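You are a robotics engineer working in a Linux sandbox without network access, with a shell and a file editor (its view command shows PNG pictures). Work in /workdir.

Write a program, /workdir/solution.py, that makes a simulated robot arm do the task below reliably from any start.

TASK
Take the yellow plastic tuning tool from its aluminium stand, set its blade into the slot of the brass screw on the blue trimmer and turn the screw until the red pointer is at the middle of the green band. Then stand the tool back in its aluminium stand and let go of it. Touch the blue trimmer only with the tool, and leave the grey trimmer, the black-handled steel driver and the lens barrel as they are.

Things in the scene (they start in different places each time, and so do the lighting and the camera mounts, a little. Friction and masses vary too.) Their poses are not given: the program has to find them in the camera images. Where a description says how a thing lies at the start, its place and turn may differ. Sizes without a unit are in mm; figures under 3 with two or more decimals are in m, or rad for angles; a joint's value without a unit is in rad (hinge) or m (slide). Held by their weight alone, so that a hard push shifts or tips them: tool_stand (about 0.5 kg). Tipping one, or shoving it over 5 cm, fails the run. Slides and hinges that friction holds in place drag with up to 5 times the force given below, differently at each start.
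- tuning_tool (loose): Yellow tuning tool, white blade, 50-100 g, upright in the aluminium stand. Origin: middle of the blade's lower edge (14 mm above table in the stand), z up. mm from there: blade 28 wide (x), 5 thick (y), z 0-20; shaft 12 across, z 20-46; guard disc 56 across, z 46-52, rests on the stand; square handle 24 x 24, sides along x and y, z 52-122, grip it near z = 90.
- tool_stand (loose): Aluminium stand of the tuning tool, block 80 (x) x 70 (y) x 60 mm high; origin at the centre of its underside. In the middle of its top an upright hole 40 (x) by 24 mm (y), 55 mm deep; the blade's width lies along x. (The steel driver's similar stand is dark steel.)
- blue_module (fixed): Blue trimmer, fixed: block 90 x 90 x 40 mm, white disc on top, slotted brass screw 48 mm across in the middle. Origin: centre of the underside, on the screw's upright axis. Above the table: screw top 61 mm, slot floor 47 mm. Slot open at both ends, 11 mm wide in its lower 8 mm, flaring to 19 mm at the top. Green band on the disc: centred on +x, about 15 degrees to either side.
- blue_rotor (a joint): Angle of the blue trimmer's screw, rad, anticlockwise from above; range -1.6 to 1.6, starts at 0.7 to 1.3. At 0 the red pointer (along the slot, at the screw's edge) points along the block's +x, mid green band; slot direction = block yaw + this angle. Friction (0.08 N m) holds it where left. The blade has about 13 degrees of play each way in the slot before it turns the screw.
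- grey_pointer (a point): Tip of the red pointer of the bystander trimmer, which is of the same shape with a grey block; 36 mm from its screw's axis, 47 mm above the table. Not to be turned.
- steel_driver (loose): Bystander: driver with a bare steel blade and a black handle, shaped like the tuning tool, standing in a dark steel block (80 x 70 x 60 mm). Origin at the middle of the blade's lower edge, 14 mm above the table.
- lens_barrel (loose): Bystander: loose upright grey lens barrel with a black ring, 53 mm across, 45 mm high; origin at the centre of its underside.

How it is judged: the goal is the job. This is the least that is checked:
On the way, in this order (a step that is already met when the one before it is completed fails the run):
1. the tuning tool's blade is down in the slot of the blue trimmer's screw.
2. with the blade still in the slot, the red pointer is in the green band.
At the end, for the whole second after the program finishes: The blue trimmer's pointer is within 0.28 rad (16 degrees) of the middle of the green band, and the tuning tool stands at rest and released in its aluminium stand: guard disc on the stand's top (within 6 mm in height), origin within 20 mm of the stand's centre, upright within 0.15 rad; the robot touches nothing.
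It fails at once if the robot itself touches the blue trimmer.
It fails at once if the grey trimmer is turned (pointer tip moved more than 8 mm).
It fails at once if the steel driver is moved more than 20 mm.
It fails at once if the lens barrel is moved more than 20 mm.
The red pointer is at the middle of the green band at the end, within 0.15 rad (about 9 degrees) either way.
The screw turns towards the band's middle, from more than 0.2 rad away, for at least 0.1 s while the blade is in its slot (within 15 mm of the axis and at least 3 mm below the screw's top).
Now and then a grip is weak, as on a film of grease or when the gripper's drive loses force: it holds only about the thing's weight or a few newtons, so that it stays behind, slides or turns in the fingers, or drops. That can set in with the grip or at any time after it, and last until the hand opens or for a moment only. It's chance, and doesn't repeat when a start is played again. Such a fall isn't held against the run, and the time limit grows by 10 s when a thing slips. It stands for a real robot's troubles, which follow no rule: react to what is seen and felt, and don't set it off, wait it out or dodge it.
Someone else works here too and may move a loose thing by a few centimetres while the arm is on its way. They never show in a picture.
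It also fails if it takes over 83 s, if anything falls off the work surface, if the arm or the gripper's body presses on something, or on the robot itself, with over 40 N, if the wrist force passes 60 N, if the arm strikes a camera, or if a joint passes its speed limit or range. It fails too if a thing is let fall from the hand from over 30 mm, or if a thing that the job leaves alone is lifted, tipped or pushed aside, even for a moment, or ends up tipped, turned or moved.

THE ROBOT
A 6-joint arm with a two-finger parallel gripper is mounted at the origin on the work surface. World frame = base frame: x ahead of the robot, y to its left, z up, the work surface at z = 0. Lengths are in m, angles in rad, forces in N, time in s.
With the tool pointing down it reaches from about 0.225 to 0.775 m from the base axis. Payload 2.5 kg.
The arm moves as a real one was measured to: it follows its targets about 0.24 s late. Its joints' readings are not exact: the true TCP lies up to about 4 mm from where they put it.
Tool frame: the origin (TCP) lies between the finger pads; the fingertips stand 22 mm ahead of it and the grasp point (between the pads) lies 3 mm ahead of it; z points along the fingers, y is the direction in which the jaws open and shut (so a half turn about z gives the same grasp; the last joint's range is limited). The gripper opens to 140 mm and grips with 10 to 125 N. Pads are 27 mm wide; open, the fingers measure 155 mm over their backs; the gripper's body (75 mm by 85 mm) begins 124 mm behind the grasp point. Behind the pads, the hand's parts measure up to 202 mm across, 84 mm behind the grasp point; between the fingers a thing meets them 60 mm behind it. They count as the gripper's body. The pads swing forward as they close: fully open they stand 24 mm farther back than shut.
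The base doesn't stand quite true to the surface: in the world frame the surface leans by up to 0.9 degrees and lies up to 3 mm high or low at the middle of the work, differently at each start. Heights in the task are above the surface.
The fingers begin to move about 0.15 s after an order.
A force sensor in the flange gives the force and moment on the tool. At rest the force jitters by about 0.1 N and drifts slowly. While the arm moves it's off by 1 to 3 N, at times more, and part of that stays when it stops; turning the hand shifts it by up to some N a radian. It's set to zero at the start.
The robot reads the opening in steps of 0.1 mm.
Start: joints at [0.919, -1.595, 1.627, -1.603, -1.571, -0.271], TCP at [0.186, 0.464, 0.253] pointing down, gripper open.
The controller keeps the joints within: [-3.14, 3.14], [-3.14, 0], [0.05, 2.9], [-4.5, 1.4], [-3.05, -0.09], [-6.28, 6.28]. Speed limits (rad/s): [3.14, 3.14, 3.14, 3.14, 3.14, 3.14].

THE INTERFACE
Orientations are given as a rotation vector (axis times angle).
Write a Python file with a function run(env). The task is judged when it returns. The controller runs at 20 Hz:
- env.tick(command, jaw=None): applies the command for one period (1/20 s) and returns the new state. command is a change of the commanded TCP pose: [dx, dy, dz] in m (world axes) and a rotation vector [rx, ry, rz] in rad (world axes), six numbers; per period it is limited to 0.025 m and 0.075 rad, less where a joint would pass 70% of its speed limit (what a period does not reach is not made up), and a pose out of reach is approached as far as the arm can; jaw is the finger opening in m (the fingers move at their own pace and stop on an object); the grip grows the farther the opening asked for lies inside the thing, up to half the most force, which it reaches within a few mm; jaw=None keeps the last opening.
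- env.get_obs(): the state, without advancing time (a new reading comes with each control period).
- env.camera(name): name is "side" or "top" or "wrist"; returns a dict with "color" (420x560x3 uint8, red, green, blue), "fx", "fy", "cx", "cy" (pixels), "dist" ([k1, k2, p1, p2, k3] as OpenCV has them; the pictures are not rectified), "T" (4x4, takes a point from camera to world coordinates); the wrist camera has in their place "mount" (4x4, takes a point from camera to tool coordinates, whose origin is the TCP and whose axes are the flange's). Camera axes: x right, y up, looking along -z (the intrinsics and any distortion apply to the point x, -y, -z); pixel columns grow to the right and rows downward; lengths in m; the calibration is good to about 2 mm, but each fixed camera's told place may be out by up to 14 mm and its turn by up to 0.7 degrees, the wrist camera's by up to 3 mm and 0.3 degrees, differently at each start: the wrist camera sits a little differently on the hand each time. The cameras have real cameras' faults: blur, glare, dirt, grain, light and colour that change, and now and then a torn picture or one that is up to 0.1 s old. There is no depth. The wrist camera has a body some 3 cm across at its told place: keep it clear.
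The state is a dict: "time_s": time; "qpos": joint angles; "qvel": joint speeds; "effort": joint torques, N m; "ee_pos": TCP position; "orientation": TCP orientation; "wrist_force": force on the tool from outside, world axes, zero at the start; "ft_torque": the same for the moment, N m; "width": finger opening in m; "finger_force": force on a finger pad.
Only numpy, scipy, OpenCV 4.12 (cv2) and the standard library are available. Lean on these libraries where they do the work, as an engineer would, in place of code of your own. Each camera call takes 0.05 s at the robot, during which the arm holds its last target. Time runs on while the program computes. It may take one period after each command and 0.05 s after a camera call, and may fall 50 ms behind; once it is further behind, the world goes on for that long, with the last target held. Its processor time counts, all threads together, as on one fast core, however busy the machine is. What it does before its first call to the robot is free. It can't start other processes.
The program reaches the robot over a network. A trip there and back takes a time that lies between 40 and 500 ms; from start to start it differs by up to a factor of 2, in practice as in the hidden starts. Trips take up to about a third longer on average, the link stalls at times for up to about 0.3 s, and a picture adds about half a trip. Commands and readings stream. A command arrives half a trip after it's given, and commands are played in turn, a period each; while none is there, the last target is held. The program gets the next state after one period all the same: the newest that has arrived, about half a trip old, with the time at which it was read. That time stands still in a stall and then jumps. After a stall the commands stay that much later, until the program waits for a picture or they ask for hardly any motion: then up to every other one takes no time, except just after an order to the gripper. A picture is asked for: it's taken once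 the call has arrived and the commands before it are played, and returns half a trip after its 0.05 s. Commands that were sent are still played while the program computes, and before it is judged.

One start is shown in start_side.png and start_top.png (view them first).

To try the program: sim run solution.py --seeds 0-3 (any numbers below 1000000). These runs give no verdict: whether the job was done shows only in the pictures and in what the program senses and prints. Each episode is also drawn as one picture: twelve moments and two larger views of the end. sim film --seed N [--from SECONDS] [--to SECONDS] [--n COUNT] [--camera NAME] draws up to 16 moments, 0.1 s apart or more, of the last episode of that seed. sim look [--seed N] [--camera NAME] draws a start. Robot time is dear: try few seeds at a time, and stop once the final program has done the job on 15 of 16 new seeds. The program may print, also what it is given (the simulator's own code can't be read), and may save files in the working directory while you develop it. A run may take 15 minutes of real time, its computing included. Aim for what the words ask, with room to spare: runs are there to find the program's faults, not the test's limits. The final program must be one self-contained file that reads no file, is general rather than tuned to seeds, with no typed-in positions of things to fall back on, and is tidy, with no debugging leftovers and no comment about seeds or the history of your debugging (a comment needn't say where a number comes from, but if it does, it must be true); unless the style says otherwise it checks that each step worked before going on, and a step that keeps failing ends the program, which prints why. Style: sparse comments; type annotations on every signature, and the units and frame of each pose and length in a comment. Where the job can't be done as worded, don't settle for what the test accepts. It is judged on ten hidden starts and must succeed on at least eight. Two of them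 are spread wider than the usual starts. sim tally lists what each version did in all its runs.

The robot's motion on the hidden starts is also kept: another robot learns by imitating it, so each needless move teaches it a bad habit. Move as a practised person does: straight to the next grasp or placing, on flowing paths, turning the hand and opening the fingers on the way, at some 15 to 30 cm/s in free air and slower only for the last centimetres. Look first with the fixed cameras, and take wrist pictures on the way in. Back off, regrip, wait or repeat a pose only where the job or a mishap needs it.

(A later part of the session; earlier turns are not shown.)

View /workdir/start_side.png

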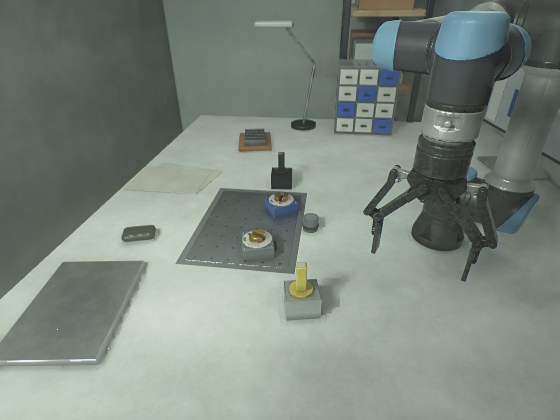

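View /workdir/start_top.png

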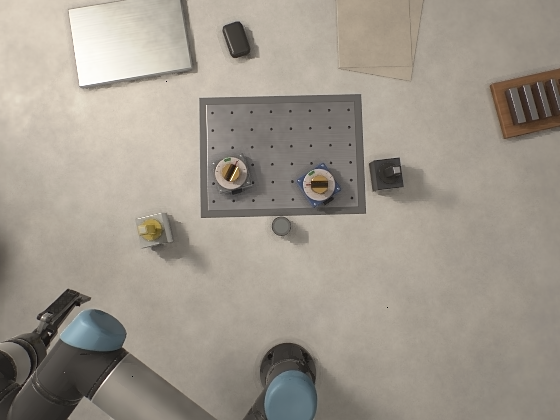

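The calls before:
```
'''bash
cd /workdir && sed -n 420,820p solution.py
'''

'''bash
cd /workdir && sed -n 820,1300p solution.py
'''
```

```text
        covers = self.covers(view) if covers is None else covers
        self.quality = 0.0
        relative = self.relative(place, view)
        lines = outlines(parts, view, relative, covers)
        if sum(len(line.points) for line in lines) < 16:
            return False
        slopes = self.slopes(lambda x: self.relative(place, view, x))

        def motion(points: Array) -> Array:
            """Pixels per unit of state, shaped (state, point, 2)."""
            seen = apply(relative, points)
            moves = points @ slopes[:, :3, :3].transpose(0, 2, 1) + slopes[:, None, :3, 3]
            return (view.project(seen + 1e-5 * moves) - view.project(seen)) / 1e-5

        middle = motion(np.vstack([line.points for line in lines]).mean(0, keepdims=True))[:, 0].T
        doubt = middle @ self.cov @ middle.T + 0.5 * np.eye(2)
        shift = best_shift(lines, view, int(min(3 * np.sqrt(np.linalg.eigvalsh(doubt)[1]) + 1, reach)))[1]
        x, cov = self.update(middle, shift, 0.5 * np.eye(2))
        for tolerance in (2.0, 1.5, 1.0, 1.0):  # pixels
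            relative = self.relative(place, view, x)
            lines = outlines(parts, view, relative, covers)
            if sum(len(line.points) for line in lines) < 12:
                return False
            offsets, clear = map(np.concatenate, zip(*(edge_offsets(line, view) for line in lines)))
            normals = np.vstack([line.normals for line in lines])
            rows = np.einsum("spk,pk->ps", motion(np.vstack([line.points for line in lines])), normals)
            # The whole outline may seem shifted, and each part swollen or shrunk, by part of a pixel.
            member = block_diag(*(np.ones((len(line.points), 1)) for line in lines))
            swell = member @ np.clip([np.median(offsets[own > 0]) for own in member.T], -0.5, 0.5)
            weight = clear / (1 + ((offsets - swell) / tolerance) ** 2) ** 2
            bias = np.hstack([0.2 * normals, 0.4 * member])
            noise = np.diag(0.6 ** 2 / np.maximum(weight, 1e-6)) + bias @ bias.T
            x, cov = self.update(rows, offsets + rows @ (x - self.x), noise)
        self.quality = float(weight.mean())
        if self.quality < need or shift @ np.linalg.solve(doubt, shift) > 20:
            return False
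        self.x, self.cov = x, cov
        return True

    def calibrate(self, view: View) -> int:
        """Correct a fixed camera's pose by the arm's caps; returns how many were found."""
        return sum(self.fit(parts, lambda x, links: links[link] @ offset, view, covers=[], need=0.4)
                   for link, offset, parts in CAPS)

    def probe(self, view: View, tint: tuple, places: Array, probes: Array) -> Array:
        """Tint at probes (m, world axes) round each of places (m, world)."""
        return view.sample(tint, view.project(apply(self.relative(world_pose, view), places[:, None] + probes)))

    def strongest(self, *cues: tuple[View, tuple, Array], places: Array = WORKSPACE) -> Array:
        """That of places (m, world) which best shows each cue's tint at its probes."""
        maps = [np.maximum(self.probe(view, tint, places, probes), 0).mean(1) for view, tint, probes in cues]
        return places[np.prod([m + 0.15 * m.max() for m in maps], axis=0).argmax()]

    def swept(self, view: View, tint: tuple, points: Array, angles: Array) -> Array:
        """Tint at points (m, dial frame) turned about the screw's axis by each of angles (rad)."""
        c, s = np.cos(angles)[:, None], np.sin(angles)[:, None]
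        x, y, z = points.T
        turned = np.stack([c * x - s * y, s * x + c * y, z + 0 * c], -1)
        return view.sample(tint, view.project(apply(self.relative(dial_pose, view), turned)))

    def trimmer_at(self, top: View, guess: Array) -> Optional[Array]:
        """The x, y (m) and yaw (rad) in the world of the trimmer near guess (m, world), if it is there."""
        trial = copy.deepcopy(self)
        trial.reset(DIAL_AT, (0.05, 0.05, 0.05), (*guess[:2], 0))
        if not trial.fit(DIAL[:1], dial_pose, top, reach=10):
            return None
        yaws = np.arange(-np.pi, np.pi, 0.02)
        band = box((0.037,), (-0.008, -0.004, 0, 0.004, 0.008), (FACE_TOP,))
        corners = np.vstack([box((-r, r), (-r, r), (0.04,)) for r in (0.034, 0.043)])
        score = trial.swept(top, GREEN, band, yaws).mean(1) + trial.swept(top, BLUE, corners, yaws).mean(1)
        return np.r_[trial.x[DIAL_AT][:2], yaws[score.argmax()]]

    def find_dial(self, top: View, side: View) -> bool:
        guess = self.strongest((top, DEEP_BLUE, drum(0.051, 0.04)[::2]), (side, DEEP_BLUE, drum(0.035, 0.015)[::4]),
                               (top, YELLOW, drum(0.016, SCREW_TOP)[::4]))
        place = self.trimmer_at(top, guess)
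        if place is None:
            return False
        self.reset(DIAL_AT, (0.05, 0.05, 0.05), place)
        found = self.fit(DIAL, dial_pose, top, reach=2)
        self.fit(DIAL, dial_pose, side)
        return found

    def find_solids(self, first: list[View], top: View, side: View) -> list[Solid]:
        """The trimmers, by the first top and side pictures, and the stand, the driver and the barrel."""
        def free(places: Array) -> Array:
            return places[np.all([np.hypot(*(places[:, :2] - place[:2]).T) > 0.065 for place in taken], axis=0)]

        taken = [self.x[DIAL_AT], self.x[STAND_AT]]
        guess = self.strongest((first[0], BRASS, drum(0.017, SCREW_TOP)[::4]),
                               (first[1], BRASS, drum(0.015, 0.053)[::4]), places=free(WORKSPACE))
        grey = self.trimmer_at(first[0], guess)
        taken.append(guess if grey is None else grey)
        places = free(WORKSPACE)
        places = places[uncovered(top.project(apply(self.relative(world_pose, top), places)), top, self.covers(top))]
        dark = self.probe(top, BLACK, places, drum(0.03, 0.06)[::2]).mean(1)
        dark += self.probe(side, BLACK, places, drum(0.02, 0.03, 0.05)[::4]).mean(1)
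        taken.append(places[dark.argmax()])
        places = (free(places)[:, None] + box((-0.003, 0.003), (-0.003, 0.003), (0,))).reshape(-1, 3)
        inner, rim, outer = (self.probe(top, GREY, places, drum(r, 0.042)[::3]) for r in (0.017, 0.0255, 0.035))
        barrel = places[np.sort(inner + outer - 2 * rim)[:, :7].sum(1).argmax()]  # its black ring
        blue, stand, grey, driver, barrel = (on_table(self.x, place) for place in (*taken, barrel))
        return [Solid(blue, (0.046, 0.046), 0, FACE_TOP), Solid(blue, (0, 0), 0.025, SCREW_TOP),
                Solid(grey, (0.046, 0.046), 0, FACE_TOP), Solid(grey, (0, 0), 0.036, SCREW_TOP),
                Solid(driver, (0, 0), 0.055, 0.066), Solid(driver, (0, 0), 0.028, 0.136),
                Solid(stand, (0.04, 0.035), 0, STAND_TOP), Solid(barrel, (0, 0), 0.029, 0.045)]

    def find_tool(self, top: View, side: View) -> bool:
        guess = self.strongest((top, LEMON, drum(0.02, 0.066)[::4]),
                               (side, LEMON, box((0,), (0,), (0.07, 0.085, 0.1, 0.115, 0.13))))
        self.reset(STAND_AT, (0.05, 0.05, 0.3), guess)
        self.reset(STOOD, (0.001, 0.001, 0.02), 0)
        if not any([self.fit(TOOL, stood_pose, view, reach=10) for view in (top, side)]):
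            return False
        self.scan_stand(FULL_STAND, [top, side], np.arange(-1.55, 1.56, 0.1), 1)
        return any([self.fit(FULL_STAND, stand_pose, view, need=0.25) for view in (top, side)])

    def scan_stand(self, parts: list[Part], views: list[View], turns: Array, reach: int) -> None:
        """Turn the stand by that of turns (rad) at which it matches best within reach (pixels)."""
        scores = np.zeros(len(turns))
        for view in views:
            covers, relative = self.covers(view), self.relative(stand_pose, view)
            scores += [best_shift(outlines(parts, view, relative @ pose(turn=turn * EZ), covers), view, reach)[0]
                       for turn in turns]
        self.reset(STAND_YAW, (0.06,), self.x[STAND_YAW] + turns[scores.argmax()])

    def track_stand(self, view: View, full: bool) -> Optional[float]:
        """Find the stand, with or without the tool; returns how far (m) it was moved, None if unseen."""
        parts, place = (TOOL, stood_pose) if full else (EMPTY_STAND, stand_pose)
        reach = int(0.06 * view.focal[0] / self.relative(stand_pose, view)[2, 3])
        free = copy.deepcopy(self)
        free.loosen(STAND_AT, (0.03, 0.03, 0.1))
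        trial = copy.deepcopy(free)
        found = trial.fit(parts, place, view, reach=reach)
        moved = 0.0
        if not (found and np.hypot(*(trial.x - self.x)[STAND_AT][:2]) < 0.007 and self.fit(parts, place, view)):
            turns = np.arange(-0.5, 0.51, 0.1)
            if not full:
                free.scan_stand(parts, [view], turns, reach)
                trial, found = free, free.fit(parts, place, view, reach=reach, need=0.4)
            elif found:
                trial.scan_stand(FULL_STAND, [view], turns, 2)
            if not found:
                return None
            moved = float(np.hypot(*(trial.x - self.x)[STAND_AT][:2]))
            self.x, self.cov = trial.x, trial.cov
        if full:
            self.fit(FULL_STAND, stand_pose, view)
        return moved

    def track_held(self, view: View, shaken: bool) -> Optional[float]:
        """Find the tool in the fingers; returns how far (m) its blade has slipped, None if unseen."""
        covers = self.covers(view, with_tool=False)
        trial = copy.deepcopy(self)
        trial.loosen(HELD, (0.002, 0, 0.015, 0, 0.06, 0))
        if not trial.fit(TOOL, self.held_pose, view, covers):
            return None
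        slip = float(np.linalg.norm((self.in_hand(trial.x) - self.in_hand(self.x))[:3, 3]))
        if slip < 0.005 and not shaken and self.fit(TOOL, self.held_pose, view, covers):
            return 0.0
        self.x, self.cov = trial.x, trial.cov
        return slip

    def find_fallen(self, top: View, side: View) -> bool:
        """Find the tool wherever it lies or leans."""
        probes = drum(0.012, 0)[::8]
        spot = self.strongest((top, LEMON, probes + 0.03 * EZ), (top, YELLOW, probes + 0.03 * EZ))
        ground = on_table(self.x, spot)[2, 3]
        eye = np.linalg.inv(self.relative(world_pose, top))[:3, 3]
        ray = (eye - spot - 0.03 * EZ) / (eye[2] - 0.03)
        line = spot + 0.03 * EZ + np.outer(ground + np.arange(-0.008, 0.1, 0.005), ray)
        raised = self.strongest((side, LEMON, probes), places=line)
        views, covers = (top, side), [self.covers(top), self.covers(side)]
        worlds = [self.relative(world_pose, view) for view in views]
        fits = []
        for slope in (LYING_SLOPE, 0.15, 0.55, 0.95, 1.35):  # rad by which the handle points up
            lying = slope == LYING_SLOPE
            guesses = [pose(line[0] if lying else raised, heading * EZ) @ pose(turn=(np.pi / 2 - slope) * EY)
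                       for heading in np.arange(0, 2 * np.pi, 0.26)]
            scores = [sum(best_shift(outlines(TOOL, view, world @ guess @ pose(-TOOL_MIDDLE * EZ), cover), view, 6)[0]
                          for view, world, cover in zip(views, worlds, covers)) for guess in guesses]
            trial = copy.deepcopy(self)
            trial.fallen = guesses[np.argmax(scores)]
            trial.reset(FALLEN, (0.012, 0.012, 0.002, 0.04, 0.04, 0.2) if lying else (0.012,) * 3 + (0.2,) * 3, 0)
            seen = [trial.fit(TOOL, trial.fallen_pose, view, cover) * trial.quality for view, cover in zip(views, covers)]
            fits.append((2 * seen[0] + seen[1] + 0.3 * lying, seen[0], trial))
        _, seen_from_top, best = max(fits, key=lambda fit: fit[0])
        if seen_from_top < 0.4:
            return False
        self.x, self.cov, self.fallen = best.x, best.cov, best.fallen
        return True

    def roll_fallen(self, views: list[View], rotor: float) -> None:
        """Settle how the fallen tool's blade lies: along the slot at rotor (rad) if in it, else as it shows."""
        tool, slot = self.fallen_pose(self.x), dial_pose(self.x) @ pose(SLOT_FLOOR * EZ, rotor * EZ)
        if np.linalg.norm((tool - slot)[:3, 3]) < 0.02 and tool[2, 2] > 0.7:
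            along = slot[:3, 0] @ tool[:3, :2]
            self.fallen = self.fallen @ pose(turn=np.arctan2(along[1], along[0]) * EZ)
            return
        quarter, blade = pose(turn=np.pi / 2 * EZ), [Part(BLADE, GREY, (GUARD, SHAFT))]
        scores = np.zeros(2)
        for view in views:
            covers, relative = self.covers(view), self.relative(self.fallen_pose, view)
            scores += [best_shift(outlines(blade, view, way, covers), view, 1)[0] for way in (relative, relative @ quarter)]
        if scores[1] > scores[0]:
            self.fallen = self.fallen @ quarter

    def slot_angle(self, view: View) -> Optional[float]:
        """The screw's angle (rad, dial frame) by the stripe of its slot; None if it is hidden."""
        rim = view.project(apply(self.relative(dial_pose, view), SCREW))
        if not uncovered(rim, view, self.covers(view)).all():
            return None
        angles = np.arange(-1.4, 1.7, 0.02)
        grid = box(np.linspace(-0.014, 0.014, 11), np.linspace(-0.012, 0.012, 17), (0.055,))
        across = self.swept(view, GREY, grid, angles).reshape(len(angles), 11, 17).mean(1)
        score = (np.diff(across) ** 2).sum(1)
        return float(angles[score.argmax()]) if score.max() > 4 * np.median(score) else None

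    def pointer_angle(self, view: View, near: float) -> Optional[float]:
        """The screw's angle (rad, dial frame) by its red pointer; None if it isn't made out."""
        angles = near + np.arange(-0.7, 0.7, 0.01)
        needle = box(np.linspace(0.027, 0.035, 5), (-0.001, 0.001), (SLOT_FLOOR,))
        red = np.maximum(self.swept(view, RED, needle, angles), 0).mean(1)
        if red.max() - np.median(red) < 0.1:
            return None
        weight = np.maximum(red - 0.6 * red.max(), 0) * (np.abs(angles - angles[red.argmax()]) < 0.15)
        return float(weight @ angles / weight.sum())


# ---------------------------------------------------------------- motion

PERIOD = 0.05  # s
CRUISE, CLIMB, CREEP = 0.28, 0.2, 0.009  # m/s; at CREEP a contact is felt before it presses hard
SPIN = 1.1  # rad/s
Stop = Optional[Callable[[], bool]]


def progress(*stages: tuple[float, float], ramp: int = 9) -> Array:
    """Share of a move done after each period, for stages of (distance, speed), ramped smoothly."""
    steps = []
    for distance, speed in stages:
        count = max(int(np.ceil(abs(distance) / speed / PERIOD)), 1)
        steps += [max(abs(distance), 1e-9) / count] * count
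    done = np.cumsum(np.convolve(steps, np.hanning(ramp + 2)[1:-1]))
    return done / done[-1]


def timed(done: Array, first: int, count: int) -> Array:
    """A move's shares over count periods if it begins with period first."""
    return np.interp(np.arange(count) - first, np.arange(len(done)), done, left=0)


def angles_of(hand: Array) -> Array:
    """Yaw, pitch and roll (rad, world) of a hand from pointing down."""
    return Rotation.from_matrix((hand @ DOWN)[:3, :3]).as_euler("ZYX")


def hand_at(position: Any, angles: Any) -> Array:
    """World pose of a hand from its position (m) and its yaw, pitch and roll (rad)."""
    return pose(position, Rotation.from_euler("ZYX", angles).as_rotvec()) @ DOWN


class Arm:
    """Streams targets to the robot. Poses here are world poses as the joint readings put them."""

    def __init__(self, env: Any) -> None:
        self.env = env
        self.state = env.get_obs()
        self.target = self.hand()
        self.command = np.zeros(6)  # m and rad, world: the last period's step

    def hand(self) -> Array:
        return pose(self.state["ee_pos"], self.state["orientation"])

    def step(self, target: Optional[Array] = None, jaw: Optional[float] = None) -> None:
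        target = self.target if target is None else target
        self.command = np.r_[target[:3, 3] - self.target[:3, 3], turn_between(self.target, target)]
        self.state, self.target = self.env.tick(self.command, jaw), target

    def wait(self, limit: float, done: Stop = None, jaw: Optional[float] = None) -> bool:
        """Hold the target for up to limit (s); True if done came about."""
        for _ in range(round(limit / PERIOD)):
            self.step(jaw=jaw)
            if done and done():
                return True
        return False

    def catch_up(self) -> None:
        """If the arm is well off its target, let it stop and go on from where it really is."""
        def astray(distance: float, angle: float) -> bool:
            return (np.linalg.norm(self.state["ee_pos"] - self.target[:3, 3]) > distance
                    or np.linalg.norm(turn_between(self.hand(), self.target)) > angle)

        if astray(0.008, 0.04) and not self.wait(1.2, lambda: not astray(0.003, 0.015)):
            self.target = self.hand()

    def extent(self, goal: Array, speed: float, level: bool = False) -> float:
        """Length (m) of the way to goal, or of what speed (m/s) covers while the hand turns there."""
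        way = (goal - self.target)[:2 if level else 3, 3]
        return max(np.linalg.norm(way), np.linalg.norm(angles_of(goal) - angles_of(self.target)) * speed / SPIN)

    def follow(self, goal: Array, across: Array, heights: Array, jaw: Optional[float], stop: Stop) -> bool:
        """Turn and move level by the shares across, at heights (m, world); False if stopped."""
        start, end = (np.r_[hand[:2, 3], angles_of(hand)] for hand in (self.target, goal))
        for share, z in zip(across, heights):
            now = start + share * (end - start)
            self.step(hand_at((*now[:2], z), now[2:]), jaw)
            if stop and stop():
                return False
        return True

    def line(self, goal: Array, speed: float, ramp: int = 9, stop: Stop = None) -> bool:
        done, z = progress((self.extent(goal, speed), speed), ramp=ramp), self.target[2, 3]
        return self.follow(goal, done, z + done * (goal[2, 3] - z), None, stop)

    def sink(self, goal: Array, stages: list[tuple[float, float]], stop: Stop = None) -> bool:
        """Line up and go down to goal; each stage is (height over goal at its end in m, speed in m/s)."""
        drop = self.target[2, 3] - goal[2, 3]
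        marks = np.minimum([drop] + [height for height, _ in stages], abs(drop))
        done = progress(*zip(np.diff(marks), (speed for _, speed in stages)), ramp=7)
        over = progress((self.extent(goal, CLIMB, level=True), CLIMB), ramp=5)
        first = len(over) - 5
        count = first + len(done)
        return self.follow(goal, timed(over, 0, count), self.target[2, 3] - drop * timed(done, first, count),
                           None, stop)

    def arc(self, goal: Array, height: float, clear: float, jaw: Optional[float] = None, stop: Stop = None) -> bool:
        """Go to goal by way of height (m, world), setting off level once risen by clear (m)."""
        z = self.target[2, 3]
        rise = max(height - z, 0.0)
        fall = z + rise - goal[2, 3]
        distance = np.linalg.norm((goal - self.target)[:2, 3])
        up, down = progress((rise, CLIMB)), progress((fall, CLIMB))
        over = progress((self.extent(goal, CRUISE, level=True), CRUISE))
        set_off = max(int(np.searchsorted(up * rise, min(clear, rise))) - 1, 0)
        descent = max(set_off + int(np.searchsorted(over * distance, distance - 0.05)) - 3, len(up) - 8)
        count = max(set_off + len(over), descent + len(down))
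        heights = z + rise * timed(up, 0, count) - fall * timed(down, descent, count)
        return self.follow(goal, timed(over, set_off, count), heights, jaw, stop)

    def brake(self) -> None:
        command = self.command
        for share in (0.7, 0.4, 0.2):
            target = pose(turn=share * command[3:]) @ self.target
            target[:3, 3] = self.target[:3, 3] + share * command[:3]
            self.step(target)


# ---------------------------------------------------------------- the job

OPEN, AJAR, SHUT = 0.07, 0.042, 0.015  # m, finger openings asked for
CARRY, HOVER, SEATED = 0.15, 0.1, 0.0505  # m, blade's edge above the table
ABOVE_GRASP = 0.075  # m, at which the fingertips clear the handle
HIGH = 0.25  # m, world: hand height at which a held tool clears everything, however it hangs
ASIDE = (0.2, 0.4)  # m, world x and |y|: hand position that hides little from the fixed cameras
PLAY = 0.25  # rad by which the blade leads the slot that it drives
TURN_RATE = 0.7  # rad/s
GIVE = np.array([0.00035, 0.00035, 0.00015])  # m/s per N by which the blade yields, world axes
LEVER = 0.41  # m from the force sensor to the blade
CENTRED, ACCEPTED = 0.06, 0.1  # rad off the band's middle: while in the slot, and once out of it
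DARK, DIM = 12, 40  # grey levels of the table below which a picture shows nothing, and no grey edges
TRIES = 4


class Failure(Exception):
    """A step that keeps failing."""


class Dropped(Exception):
    """The tool is neither between the fingers nor where it was expected."""


def reach_margin(hand: Array) -> float:
    """By how much (m) the arm, with a leaning hand at a world pose, stays within reach and off the table."""
    wrist = apply(hand, -DH[5][1] * EZ)
    radius = max(np.hypot(*wrist[:2]), DH[3][1])
    bearing = np.arctan2(wrist[1], wrist[0]) - np.arcsin(DH[3][1] / radius)
    sideways = np.array([-np.sin(bearing), np.cos(bearing), 0])
    offset = np.cross(hand[:3, 2], sideways)
    forearm_end = wrist - DH[4][1] * offset / np.linalg.norm(offset) - DH[3][1] * sideways
    stretch = np.linalg.norm(forearm_end - DH[0][1] * EZ)
    return min(radius - 0.21, 0.8 - stretch, stretch - 0.17, forearm_end[2] - 0.09, np.linalg.norm(offset) - 0.25)


def room(hand: Array, jaw: float, solids: list[Solid]) -> float:
    """Least distance (m) from solids of a hand (world pose) whose fingers close from jaw (m)."""
    hulls = np.array(finger_hulls(jaw) + finger_hulls(0.024))
    share = np.linspace(0, 1, 9)[:, None, None, None, None]
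    fingers = (share * hulls[:, :, None] + (1 - share) * hulls[:, None]).reshape(-1, 3)
    points = apply(hand, np.vstack([fingers, drum(0.05, -0.12, -0.16), drum(0.105, -0.2)]))
    return min(solid.gap(points) for solid in solids)


class Job:
    def __init__(self, env: Any) -> None:
        self.env, self.arm, self.scene = env, Arm(env), Scene()
        self.first_views: list[View] = []
        self.wrist_dark = False
        self.rotor = 0.0  # rad, dial frame: the screw's angle as last seen or turned
        self.rotor_seen = False
        self.last_end = 0.0  # rad, dial frame: where the last turn in the present grip left the blade
```

```text
        self.last_end = 0.0  # rad, dial frame: where the last turn in the present grip left the blade
        self.shaken = False  # the present grip has weakened or slipped at some time
        self.slid = False  # the tool has been seen to shift in the present grip
        self.idle = np.zeros(6)  # force (N) and moment (N m) with nothing touched, world axes

    # ------------------------------------------------------------ sensing

    def take(self, name: str) -> View:
        shot = self.env.camera(name)
        self.arm.state = self.env.get_obs()
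        view = View(name, shot, self.arm.state)
        self.scene.reset(AGE, (0.08,), 0.08)
        if name == "wrist":
            self.wrist_dark = view.level < DARK
        else:
            self.scene.calibrate(view)
        return view

    def views(self, *fixed: str) -> Iterator[View]:
        """Pictures for as long as they are wanted: the wrist's if it has light, then the fixed ones."""
        self.arm.wait(0.2)
        leaning = self.scene.grip is not None and self.scene.grip[2, 2] > -0.9  # the fingers hide all then
        for name in (fixed if leaning else ("wrist", *fixed)) * 2:
            if name != "wrist" or not self.wrist_dark:
                view = self.take(name)
                self.arm.catch_up()
                if name != "wrist" or not self.wrist_dark:
                    yield view

    def tare(self) -> None:
        self.idle = np.r_[self.arm.state["wrist_force"], self.arm.state["ft_torque"]]

    def push(self) -> Array:
        """Force on the blade (N, world); its level part comes from the moment, which drifts less."""
        moment = self.arm.state["ft_torque"] - self.idle[3:]
        return np.array([-moment[1] / LEVER, moment[0] / LEVER, self.arm.state["wrist_force"][2] - self.idle[2]])

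    def blocked(self) -> bool:
        return self.push()[2] > 6

    def weak(self) -> bool:
        """Whether the grip is weak just now; raises Dropped on empty fingers."""
        if self.arm.state["width"] < 0.019:
            raise Dropped
        weak = self.arm.state["finger_force"] < 40 or self.arm.state["width"] > 0.027
        self.shaken |= weak
        return weak

    def holding(self) -> bool:
        """A stop condition that only watches the grip."""
        self.weak()
        return False

    def see_held(self, view: View) -> bool:
        slip = self.scene.track_held(view, self.shaken)
        if slip is not None and slip > 0.005:
            print(f"The tool has slipped {slip * 1000:.0f} mm in the fingers.")
            self.shaken = self.slid = True
        return slip is not None

    def see_stand(self, view: View, full: bool) -> Optional[float]:
        moved = self.scene.track_stand(view, full)
        if moved is not None and moved > 0.007:
            print(f"The stand has been moved by {moved * 1000:.0f} mm.")
        return moved

    def read_slot(self, top: View) -> None:
        seen = self.scene.slot_angle(top)
        if seen is not None:
            self.rotor, self.rotor_seen = seen, True

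    # ------------------------------------------------------------ targets

    def hand_for(self, tool: Array, grip: Optional[Array] = None) -> Array:
        """The hand target that has the tool at a world pose, in the given grip or the present one."""
        joints = self.arm.state["qpos"]
        as_read = link_poses(joints)[5] @ np.linalg.inv(link_poses(joints + self.scene.x[JOINTS])[5])
        in_hand = self.scene.in_hand(self.scene.x) if grip is None else pose(GRASP_POINT) @ grip
        return as_read @ tool @ np.linalg.inv(in_hand)

    def in_slot(self, height: float, angle: float) -> Array:
        """Hand target for the blade at height (m above the table) and angle (rad, dial frame)."""
        return self.hand_for(dial_pose(self.scene.x) @ pose(height * EZ, angle * EZ))

    def in_stand(self, height: float, angle: float = 0.0) -> Array:
        """Hand target for the blade at height (m above the table) and angle (rad, stand frame)."""
        return self.hand_for(stand_pose(self.scene.x) @ pose(height * EZ, angle * EZ))

    def held_in(self, place: Placer) -> Array:
        """Pose of the held tool in the frame of a thing, by the newest joint readings."""
        links = link_poses(self.arm.state["qpos"] + self.scene.x[JOINTS])
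        return np.linalg.solve(place(self.scene.x, links), self.scene.held_pose(self.scene.x, links))

    # ------------------------------------------------------------ gripping and carrying

    def open(self, jaw: float = OPEN) -> None:
        self.scene.grip = None
        if not self.arm.wait(2.0, lambda: self.arm.state["width"] > 0.033, jaw=jaw):
            raise Failure("the fingers don't open")

    def close(self, grip: Array, place: Placer, jaw: float = OPEN) -> None:
        """Grip the tool at place; reopens to jaw (m) if the grip isn't firm."""
        def firm() -> bool:
            return self.arm.state["finger_force"] > 50 and 0.02 < self.arm.state["width"] < 0.027

        self.arm.wait(0.1)
        for _ in range(TRIES):
            if self.arm.wait(1.3, firm, jaw=SHUT):
                self.scene.take_hold(grip, place, self.arm.state["qpos"])
                self.shaken, self.slid, self.last_end = False, False, 0.0
                return
            if self.arm.state["width"] < 0.019:
                raise Dropped
            print("The grip isn't firm; gripping again.")
            self.open(jaw)
        raise Failure("the fingers get no firm grip on the tool")

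    def carry(self, goal: Array, clear: float) -> bool:
        """Take the tool over everything to goal, first straight up by clear (m).

        If the grip weakens before the hand has set off, it stops there and returns False.
        """
        origin = self.arm.target[:2, 3]

        def stayed() -> bool:
            return self.weak() and np.linalg.norm(self.arm.target[:2, 3] - origin) < 0.02

        if self.arm.arc(goal, goal[2, 3] + CARRY - HOVER, clear, stop=stayed):
            return True
        print("The grip has weakened; setting the tool down to grip again.")
        self.arm.brake()
        return False

    def lower(self, goal: Array, stages: list[tuple[float, float]]) -> bool:
        """Sink the tool to goal; False if it meets something. After a new slip it only creeps."""
        shaken = self.shaken
        if self.arm.sink(goal, stages, lambda: (self.weak() and not shaken) or self.blocked()):
            return True
        return not self.blocked() and self.arm.sink(goal, [(0, CREEP)], lambda: self.holding() or self.blocked())

    def margin(self) -> float:
        """How much earlier (m) than expected the tool may touch."""
        return 0.007 if self.shaken else 0.002

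    # ------------------------------------------------------------ at the stand

    def grasp_at_stand(self, above: float) -> Array:
        return self.hand_for(stood_pose(self.scene.x) @ pose(above * EZ), UPRIGHT_GRIP)

    def visit_stand(self) -> None:
        """Go over the stand with open fingers and see that the tool stands in it."""
        above = self.grasp_at_stand(ABOVE_GRASP)
        if self.arm.extent(above, CRUISE) > 0.01:
            self.arm.arc(above, above[2, 3], ABOVE_GRASP, jaw=OPEN)
        seen = False
        for view in self.views("side", "top"):
            if seen:
                self.scene.fit(TOOL, stood_pose, view)
            else:
                seen = self.see_stand(view, full=True) is not None
            if seen and (view.name != "side" or abs(self.rotor) <= ACCEPTED):
                return
        raise Dropped

    def look_at_stand(self) -> bool:
        """Look at the held tool and the empty stand; True if both are as expected."""
        held = placed = moved = False
        for view in self.views("side", "top"):
            held |= self.see_held(view)
            if placed:
                self.scene.fit(EMPTY_STAND, stand_pose, view)
            elif view.level > DIM:
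                way = self.see_stand(view, full=False)
                moved |= bool(way)
                placed = way is not None and not (moved and view.name == "wrist")
            if view.name == "top" and not self.rotor_seen:
                self.read_slot(view)
            if held and placed and (self.rotor_seen or view.name == "top"):
                break
        self.weak()
        self.shaken |= not held
        return placed and not moved and not self.shaken

    def put_in_stand(self, sure: bool, angle: float = 0.0) -> bool:
        """Lower the tool at angle (rad, stand frame) into the hole and let go; False if it won't go in."""
        seat = TOOL_IN_STAND + 0.0015
        entry, margin = STAND_TOP - seat, self.margin()
        stages = [(0.015, 0.12), (0, 0.04)] if sure else \
            [(entry + margin, 0.12), (entry - 0.005, CREEP), (margin + 0.002, 0.06), (0, CREEP)]
        self.tare()
        if not self.lower(self.in_stand(seat, angle), stages):
            height = self.held_in(stand_pose)[2, 3]
            if height > STAND_TOP - 0.025:
                print("The blade doesn't go into the stand.")
                self.arm.line(self.in_stand(HOVER, angle), CLIMB, ramp=3)
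                self.scene.loosen(STAND_AT, (0.005, 0.005, 0.05))
                return False
            self.arm.line(self.in_stand(height + 0.002, angle), CLIMB, ramp=1)
        self.arm.wait(0.15)
        self.open()
        self.scene.reset(STOOD, (0.003, 0.003, 0.05), 0)
        return True

    def stand_tool(self, sure: bool) -> None:
        for _ in range(TRIES):
            if self.put_in_stand(sure):
                return
            self.look_at_stand()
            sure = False
        raise Failure("the tool doesn't go back into its stand")

    def regrip_in_stand(self) -> None:
        """With the blade still in or just over the hole: set the tool down and take it anew."""
        self.arm.wait(0.2, self.holding)
        seen = any(self.see_held(view) for view in self.views("side"))
        self.weak()
        self.tare()
        stages = [(self.margin(), 0.06), (0, CREEP)] if seen else [(0, CREEP)]
        if not self.lower(self.in_stand(TOOL_IN_STAND + 0.0015), stages):
            self.arm.line(pose(0.002 * EZ) @ self.arm.hand(), CLIMB, ramp=1)
        self.arm.wait(0.15)
        self.open()
        self.scene.reset(STOOD, (0.003, 0.003, 0.05), 0)
        self.arm.line(self.grasp_at_stand(0), 0.1, ramp=3)
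        self.close(UPRIGHT_GRIP, stood_pose)

    # ------------------------------------------------------------ at the dial

    def look_at_dial(self) -> None:
        held = dial = False
        for view in self.views("side"):
            held |= self.see_held(view)
            if self.scene.fit(DIAL, dial_pose, view):
                dial = True
                seen = self.scene.pointer_angle(view, self.rotor) if view.name == "wrist" else None
                self.rotor = self.rotor if seen is None else seen
            if held and (dial or view.name == "side"):
                break
        self.weak()
        self.shaken |= not held

    def feel_for_slot(self) -> Optional[Array]:
        """Lower the blade into the slot; returns the shift (m, world) from the estimate that it took."""
        shift = np.zeros(3)
        self.tare()
        for _ in range(TRIES):
            stages = [(SCREW_TOP + self.margin() - SEATED, 0.12), (0, CREEP)]
            if self.lower(pose(shift) @ self.in_slot(SEATED, self.rotor), stages):
                return shift
            height, push = self.held_in(dial_pose)[2, 3], self.push() * (1, 1, 0)
            if height < SLOT_FLOOR + 0.006:
                shift[2] = height + 0.003 - SEATED
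                self.arm.line(pose(shift) @ self.in_slot(SEATED, self.rotor), CLIMB, ramp=1)
                return shift
            self.arm.line(pose(shift) @ self.in_slot(max(height, SCREW_TOP) + 0.005, self.rotor), CLIMB, ramp=1)
            self.arm.wait(1.0, lambda: self.push()[2] < 3)
            if np.linalg.norm(push) < 1.5:
                break
            shift += 0.003 * push / np.linalg.norm(push)  # the flare pushes towards the slot
        return None

    def insert(self) -> Array:
        """Set the blade into the slot, firmly held; returns the shift (m, world) from the estimate."""
        for _ in range(TRIES):
            self.look_at_dial()
            shift = self.feel_for_slot()
            if shift is not None:
                if self.weak() or self.slid:
                    self.regrip_in_slot(self.rotor, shift)
                return shift
            print("The blade doesn't go into the slot.")
            self.arm.line(self.in_slot(HOVER, self.rotor), CLIMB)
            self.scene.loosen(DIAL_AT, (0.004, 0.004, 0.02))
            self.shaken = True
        raise Failure("the blade doesn't go into the slot")

    def regrip_in_slot(self, angle: float, shift: Array) -> None:
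        """Stand the tool on the slot's floor at angle (rad, dial frame), loosen the fingers, grip anew."""
        def standing(x: Array, links: Optional[list] = None) -> Array:
            return pose(shift) @ dial_pose(x) @ pose(SLOT_FLOOR * EZ, angle * EZ)

        print("Gripping the tool again in the slot.")
        grip = self.scene.in_hand(self.scene.x)
        grip[:3, 3] = -GRIP_AT * grip[:3, 2]
        self.arm.line(pose(shift) @ self.in_slot(SLOT_FLOOR + 0.002, angle), 0.02, ramp=3)
        self.arm.wait(0.15)
        self.open(AJAR)
        self.arm.line(self.hand_for(standing(self.scene.x), grip), 0.1, ramp=3)
        self.close(grip, standing, AJAR)
        self.arm.line(pose(shift) @ self.in_slot(SEATED, angle), 0.05, ramp=3)

    def twist(self, angle: float, end: float, shift: Array) -> bool:
        """Turn the blade from angle to end (rad, dial frame); True if the screw was felt to resist.

        The blade yields to side forces, by adding to shift (m, world), so that it bears on both walls.
        """
        for _ in range(TRIES):
            start, felt = angle, []
            done = progress((end - start, TURN_RATE))
            for share in timed(done, 0, len(done) + 6):
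                angle, push = start + share * (end - start), self.push()
                push[2] = max(push[2] - 4, 0)
                shift += (GIVE * push).clip(-0.004, 0.004) * PERIOD
                self.arm.step(pose(shift) @ self.in_slot(SEATED, angle))
                self.rotor = float(np.clip(self.rotor, angle - PLAY, angle + PLAY))
                felt.append(abs(self.arm.state["ft_torque"][2] - self.idle[5]) + 0.014 * np.hypot(*push[:2]))
                if self.weak():
                    break
                if np.linalg.norm(push) > 30:
                    self.arm.wait(0.3)
                    break
            else:
                return np.median(felt[-8:]) > 0.04
            if self.shaken:
                tool = self.held_in(dial_pose)
                angle = np.arctan2(tool[1, 0], tool[0, 0])  # where the hand was when the grip gave way
                self.regrip_in_slot(angle, shift)
        raise Failure("the screw doesn't turn")

    def turn_screw(self) -> None:
        shift = self.insert()
        blade = self.rotor
        for _ in range(TRIES):
            lead = -np.sign(self.rotor) * PLAY
            fell_short = self.rotor_seen and abs(self.rotor) < 0.4 and lead * self.last_end > 0
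            end = self.last_end = self.last_end - self.rotor if fell_short else lead
            before, self.rotor_seen = self.rotor, False
            resisted = self.twist(blade, end, shift)
            blade, seen = end, None
            if not self.wrist_dark:
                view = self.take("wrist")
                seen = self.scene.pointer_angle(view, blade) if self.scene.fit(DIAL, dial_pose, view) else None
            self.rotor_seen = seen is not None
            self.rotor = seen if self.rotor_seen else 0.0 if resisted else before
            if not self.rotor_seen or abs(self.rotor) < CENTRED:
                break
        self.arm.line(pose(shift) @ self.in_slot(SEATED, blade - lead / 2), CLIMB, ramp=3)
        if self.weak():
            self.regrip_in_slot(blade - lead / 2, shift)

    # ------------------------------------------------------------ after a fall

    def stand_angle(self, grip: Array) -> tuple[float, float]:
        """Which way round (rad, stand frame) the arm best reaches the stand in a grip, and its margin (m)."""
        def margin(angle: float) -> float:
            return min(reach_margin(self.hand_for(stand_pose(self.scene.x) @ pose(z * EZ, angle * EZ), grip))
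                       for z in (TOOL_IN_STAND, HOVER))

        angle = max((0.0, np.pi), key=lambda angle: min(margin(angle), 0.1))
        return angle, margin(angle)

    def fallen_grip(self, solids: list[Solid]) -> tuple[Array, float]:
        """A grip on the fallen tool, jaws level and hand leaning to the handle's end, and its opening (m)."""
        tool = self.scene.fallen_pose(self.scene.x)
        across, axis = (tool[:3, 0], tool[:3, 1]), tool[:3, 2]
        jaws = np.cross(EZ, axis) if axis[2] < 0.9 else min(across, key=lambda side: abs(side[2])) * (1, 1, 0)
        outward = np.cross(jaws, EZ) / np.linalg.norm(jaws)
        outward *= np.copysign(1, outward @ axis)
        roll = np.arctan2(jaws @ across[1], jaws @ across[0])  # the pads will square the handle up
        tool = tool @ pose(turn=((roll + np.pi / 4) % (np.pi / 2) - np.pi / 4) * EZ)
        best, choice = 0.0, None
        for lean in np.minimum((0.75, 0.55, 0.35), np.arccos(tool[2, 2])):  # rad
            pointing, ahead = -np.sin(lean) * outward - np.cos(lean) * EZ, np.cos(lean) * outward - np.sin(lean) * EZ
            for along in (0.087, 0.1, 0.112):  # m up the tool's axis
                grasp = axes(apply(tool, along * EZ), pointing, ahead)
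                lowest = apply(grasp, finger_hulls(0.024)[0] - GRASP_POINT)[:, 2].min()
                grasp[2, 3] += max(on_table(self.scene.x, grasp[:3, 3])[2, 3] + 0.006 - lowest, 0)
                hand, grip = grasp @ pose(-GRASP_POINT), np.linalg.solve(grasp, tool)
                reach = min(reach_margin(hand), self.stand_angle(grip)[1], 0.008)
                for jaw in (0.05, 0.036):
                    spare = min(room(hand, jaw, solids), reach)
                    if spare > best + 0.001:
                        best, choice = spare, (grip, jaw)
        if choice is None:
            raise Failure("the tool has fallen where the fingers can't take it safely")
        return choice

    def find_fallen(self) -> list[View]:
        """Draw the arm aside, to the other side if need be, until the fixed cameras show the tool."""
        side = np.sign(self.arm.target[1, 3]) or 1.0
        for sign in (side, side, -side):
            self.arm.arc(hand_at((ASIDE[0] + 0.08 * (sign != side), sign * ASIDE[1], HIGH), (sign * 0.8, 0, 0)),
                         HIGH, ABOVE_GRASP, jaw=OPEN)
            self.arm.wait(0.2)
            views = [self.take("top"), self.take("side")]
            if self.scene.find_fallen(*views):
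                return views
        raise Failure("the fallen tool is nowhere to be seen")

    def rescue(self) -> bool:
        """Pick up the fallen tool, turn it upright and stand it in its stand; False if it stood there."""
        views = self.find_fallen()
        self.see_stand(views[0], full=False)
        self.rotor_seen = False
        if np.linalg.norm((self.scene.fallen - dial_pose(self.scene.x))[:2, 3]) > 0.09:
            self.read_slot(views[0])
        tool = np.linalg.solve(stand_pose(self.scene.x), self.scene.fallen_pose(self.scene.x))
        if np.linalg.norm(tool[:3, 3] - TOOL_IN_STAND * EZ) < 0.02 and tool[2, 2] > 0.95:
            self.scene.reset(STOOD, (0.003, 0.003, 0.1), (*tool[:2, 3], 0))
            return False
        solids = self.scene.find_solids(self.first_views, *views)
        self.scene.roll_fallen(views, self.rotor)
        grip, jaw = self.fallen_grip(solids)
        above = pose(0.1 * EZ) @ self.hand_for(self.scene.fallen_pose(self.scene.x), grip)
        self.arm.arc(above, HIGH, 0, jaw=jaw)
        for view in self.views():
            if self.scene.fit(TOOL, self.scene.fallen_pose, view):
                self.scene.roll_fallen(views + [view], self.rotor)
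                grip, jaw = self.fallen_grip(solids)
                break
        self.arm.step(jaw=jaw)
        self.tare()
        grasp = self.hand_for(self.scene.fallen_pose(self.scene.x), grip)
        if not self.arm.sink(grasp, [(0.045, 0.1), (0, 1.3 * CREEP)], self.blocked):
            self.arm.line(pose(0.004 * EZ) @ self.arm.hand(), CLIMB, ramp=1)
            if self.arm.target[2, 3] > grasp[2, 3] + 0.015:
                raise Dropped
        self.close(grip, self.scene.fallen_pose, jaw)
        self.scene.loosen(HELD, (0.001, 0, 0.001, 0, 0.04, 0))
        for _ in range(TRIES):
            angle = self.stand_angle(self.scene.grip)[0]
            hover = self.in_stand(HOVER, angle)
            self.arm.arc(hand_at((*hover[:2, 3], HIGH), angles_of(hover) * (1, 0, 0)), HIGH, 0.1, stop=self.holding)
            self.arm.line(hover, 0.1, stop=self.holding)
            self.shaken = True
            self.look_at_stand()
            if self.put_in_stand(False, angle):
                self.scene.loosen(STOOD, (0, 0, 0.15))
                self.rise()
                return True
            self.scene.grip = self.scene.grip @ pose(turn=np.pi / 2 * EZ)  # the blade may lie the other way
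        raise Failure("the fallen tool doesn't go back into its stand")

    def rise(self) -> None:
        """Draw the open fingers up off the handle and point the hand down."""
        position = self.arm.target[:3, 3] + ABOVE_GRASP * EZ
        self.arm.arc(hand_at(position, angles_of(self.arm.target) * (1, 0, 0)), position[2], 0.06, jaw=OPEN)

    # ------------------------------------------------------------ the whole

    def survey(self) -> None:
        for _ in range(TRIES):
            self.scene = Scene()
            top, side = self.take("top"), self.take("side")
            if self.scene.find_dial(top, side) and self.scene.find_tool(top, side):
                self.read_slot(top)
                if self.rotor > 0.4:
                    self.first_views = [top, side]
                    return
        raise Failure("the fixed cameras don't show the tool and the blue trimmer's slot")

    def adjust(self) -> None:
        """Take the tool to the screw, turn that, and bring the tool back over its stand."""
        for _ in range(TRIES):
            if self.carry(self.in_slot(HOVER, self.rotor), STAND_TOP - TOOL_IN_STAND + 0.005):
                break
            self.regrip_in_stand()
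        else:
            raise Failure("the grip on the tool keeps failing")
        self.turn_screw()
        for _ in range(TRIES):
            if self.carry(self.in_stand(HOVER), SCREW_TOP - SEATED + 0.01):
                return
            self.insert()
        raise Failure("the grip on the tool keeps failing")

    def work(self) -> None:
        """From the tool in its stand to the end of the job."""
        self.visit_stand()
        if abs(self.rotor) <= ACCEPTED:
            return
        self.arm.sink(self.grasp_at_stand(0), [(0, 0.15)])
        self.close(UPRIGHT_GRIP, stood_pose)
        try:
            for _ in range(TRIES):
                self.adjust()
                sure = self.look_at_stand()
                if abs(self.rotor) <= ACCEPTED:
                    break
        except Failure:
            if self.scene.grip is not None:
```

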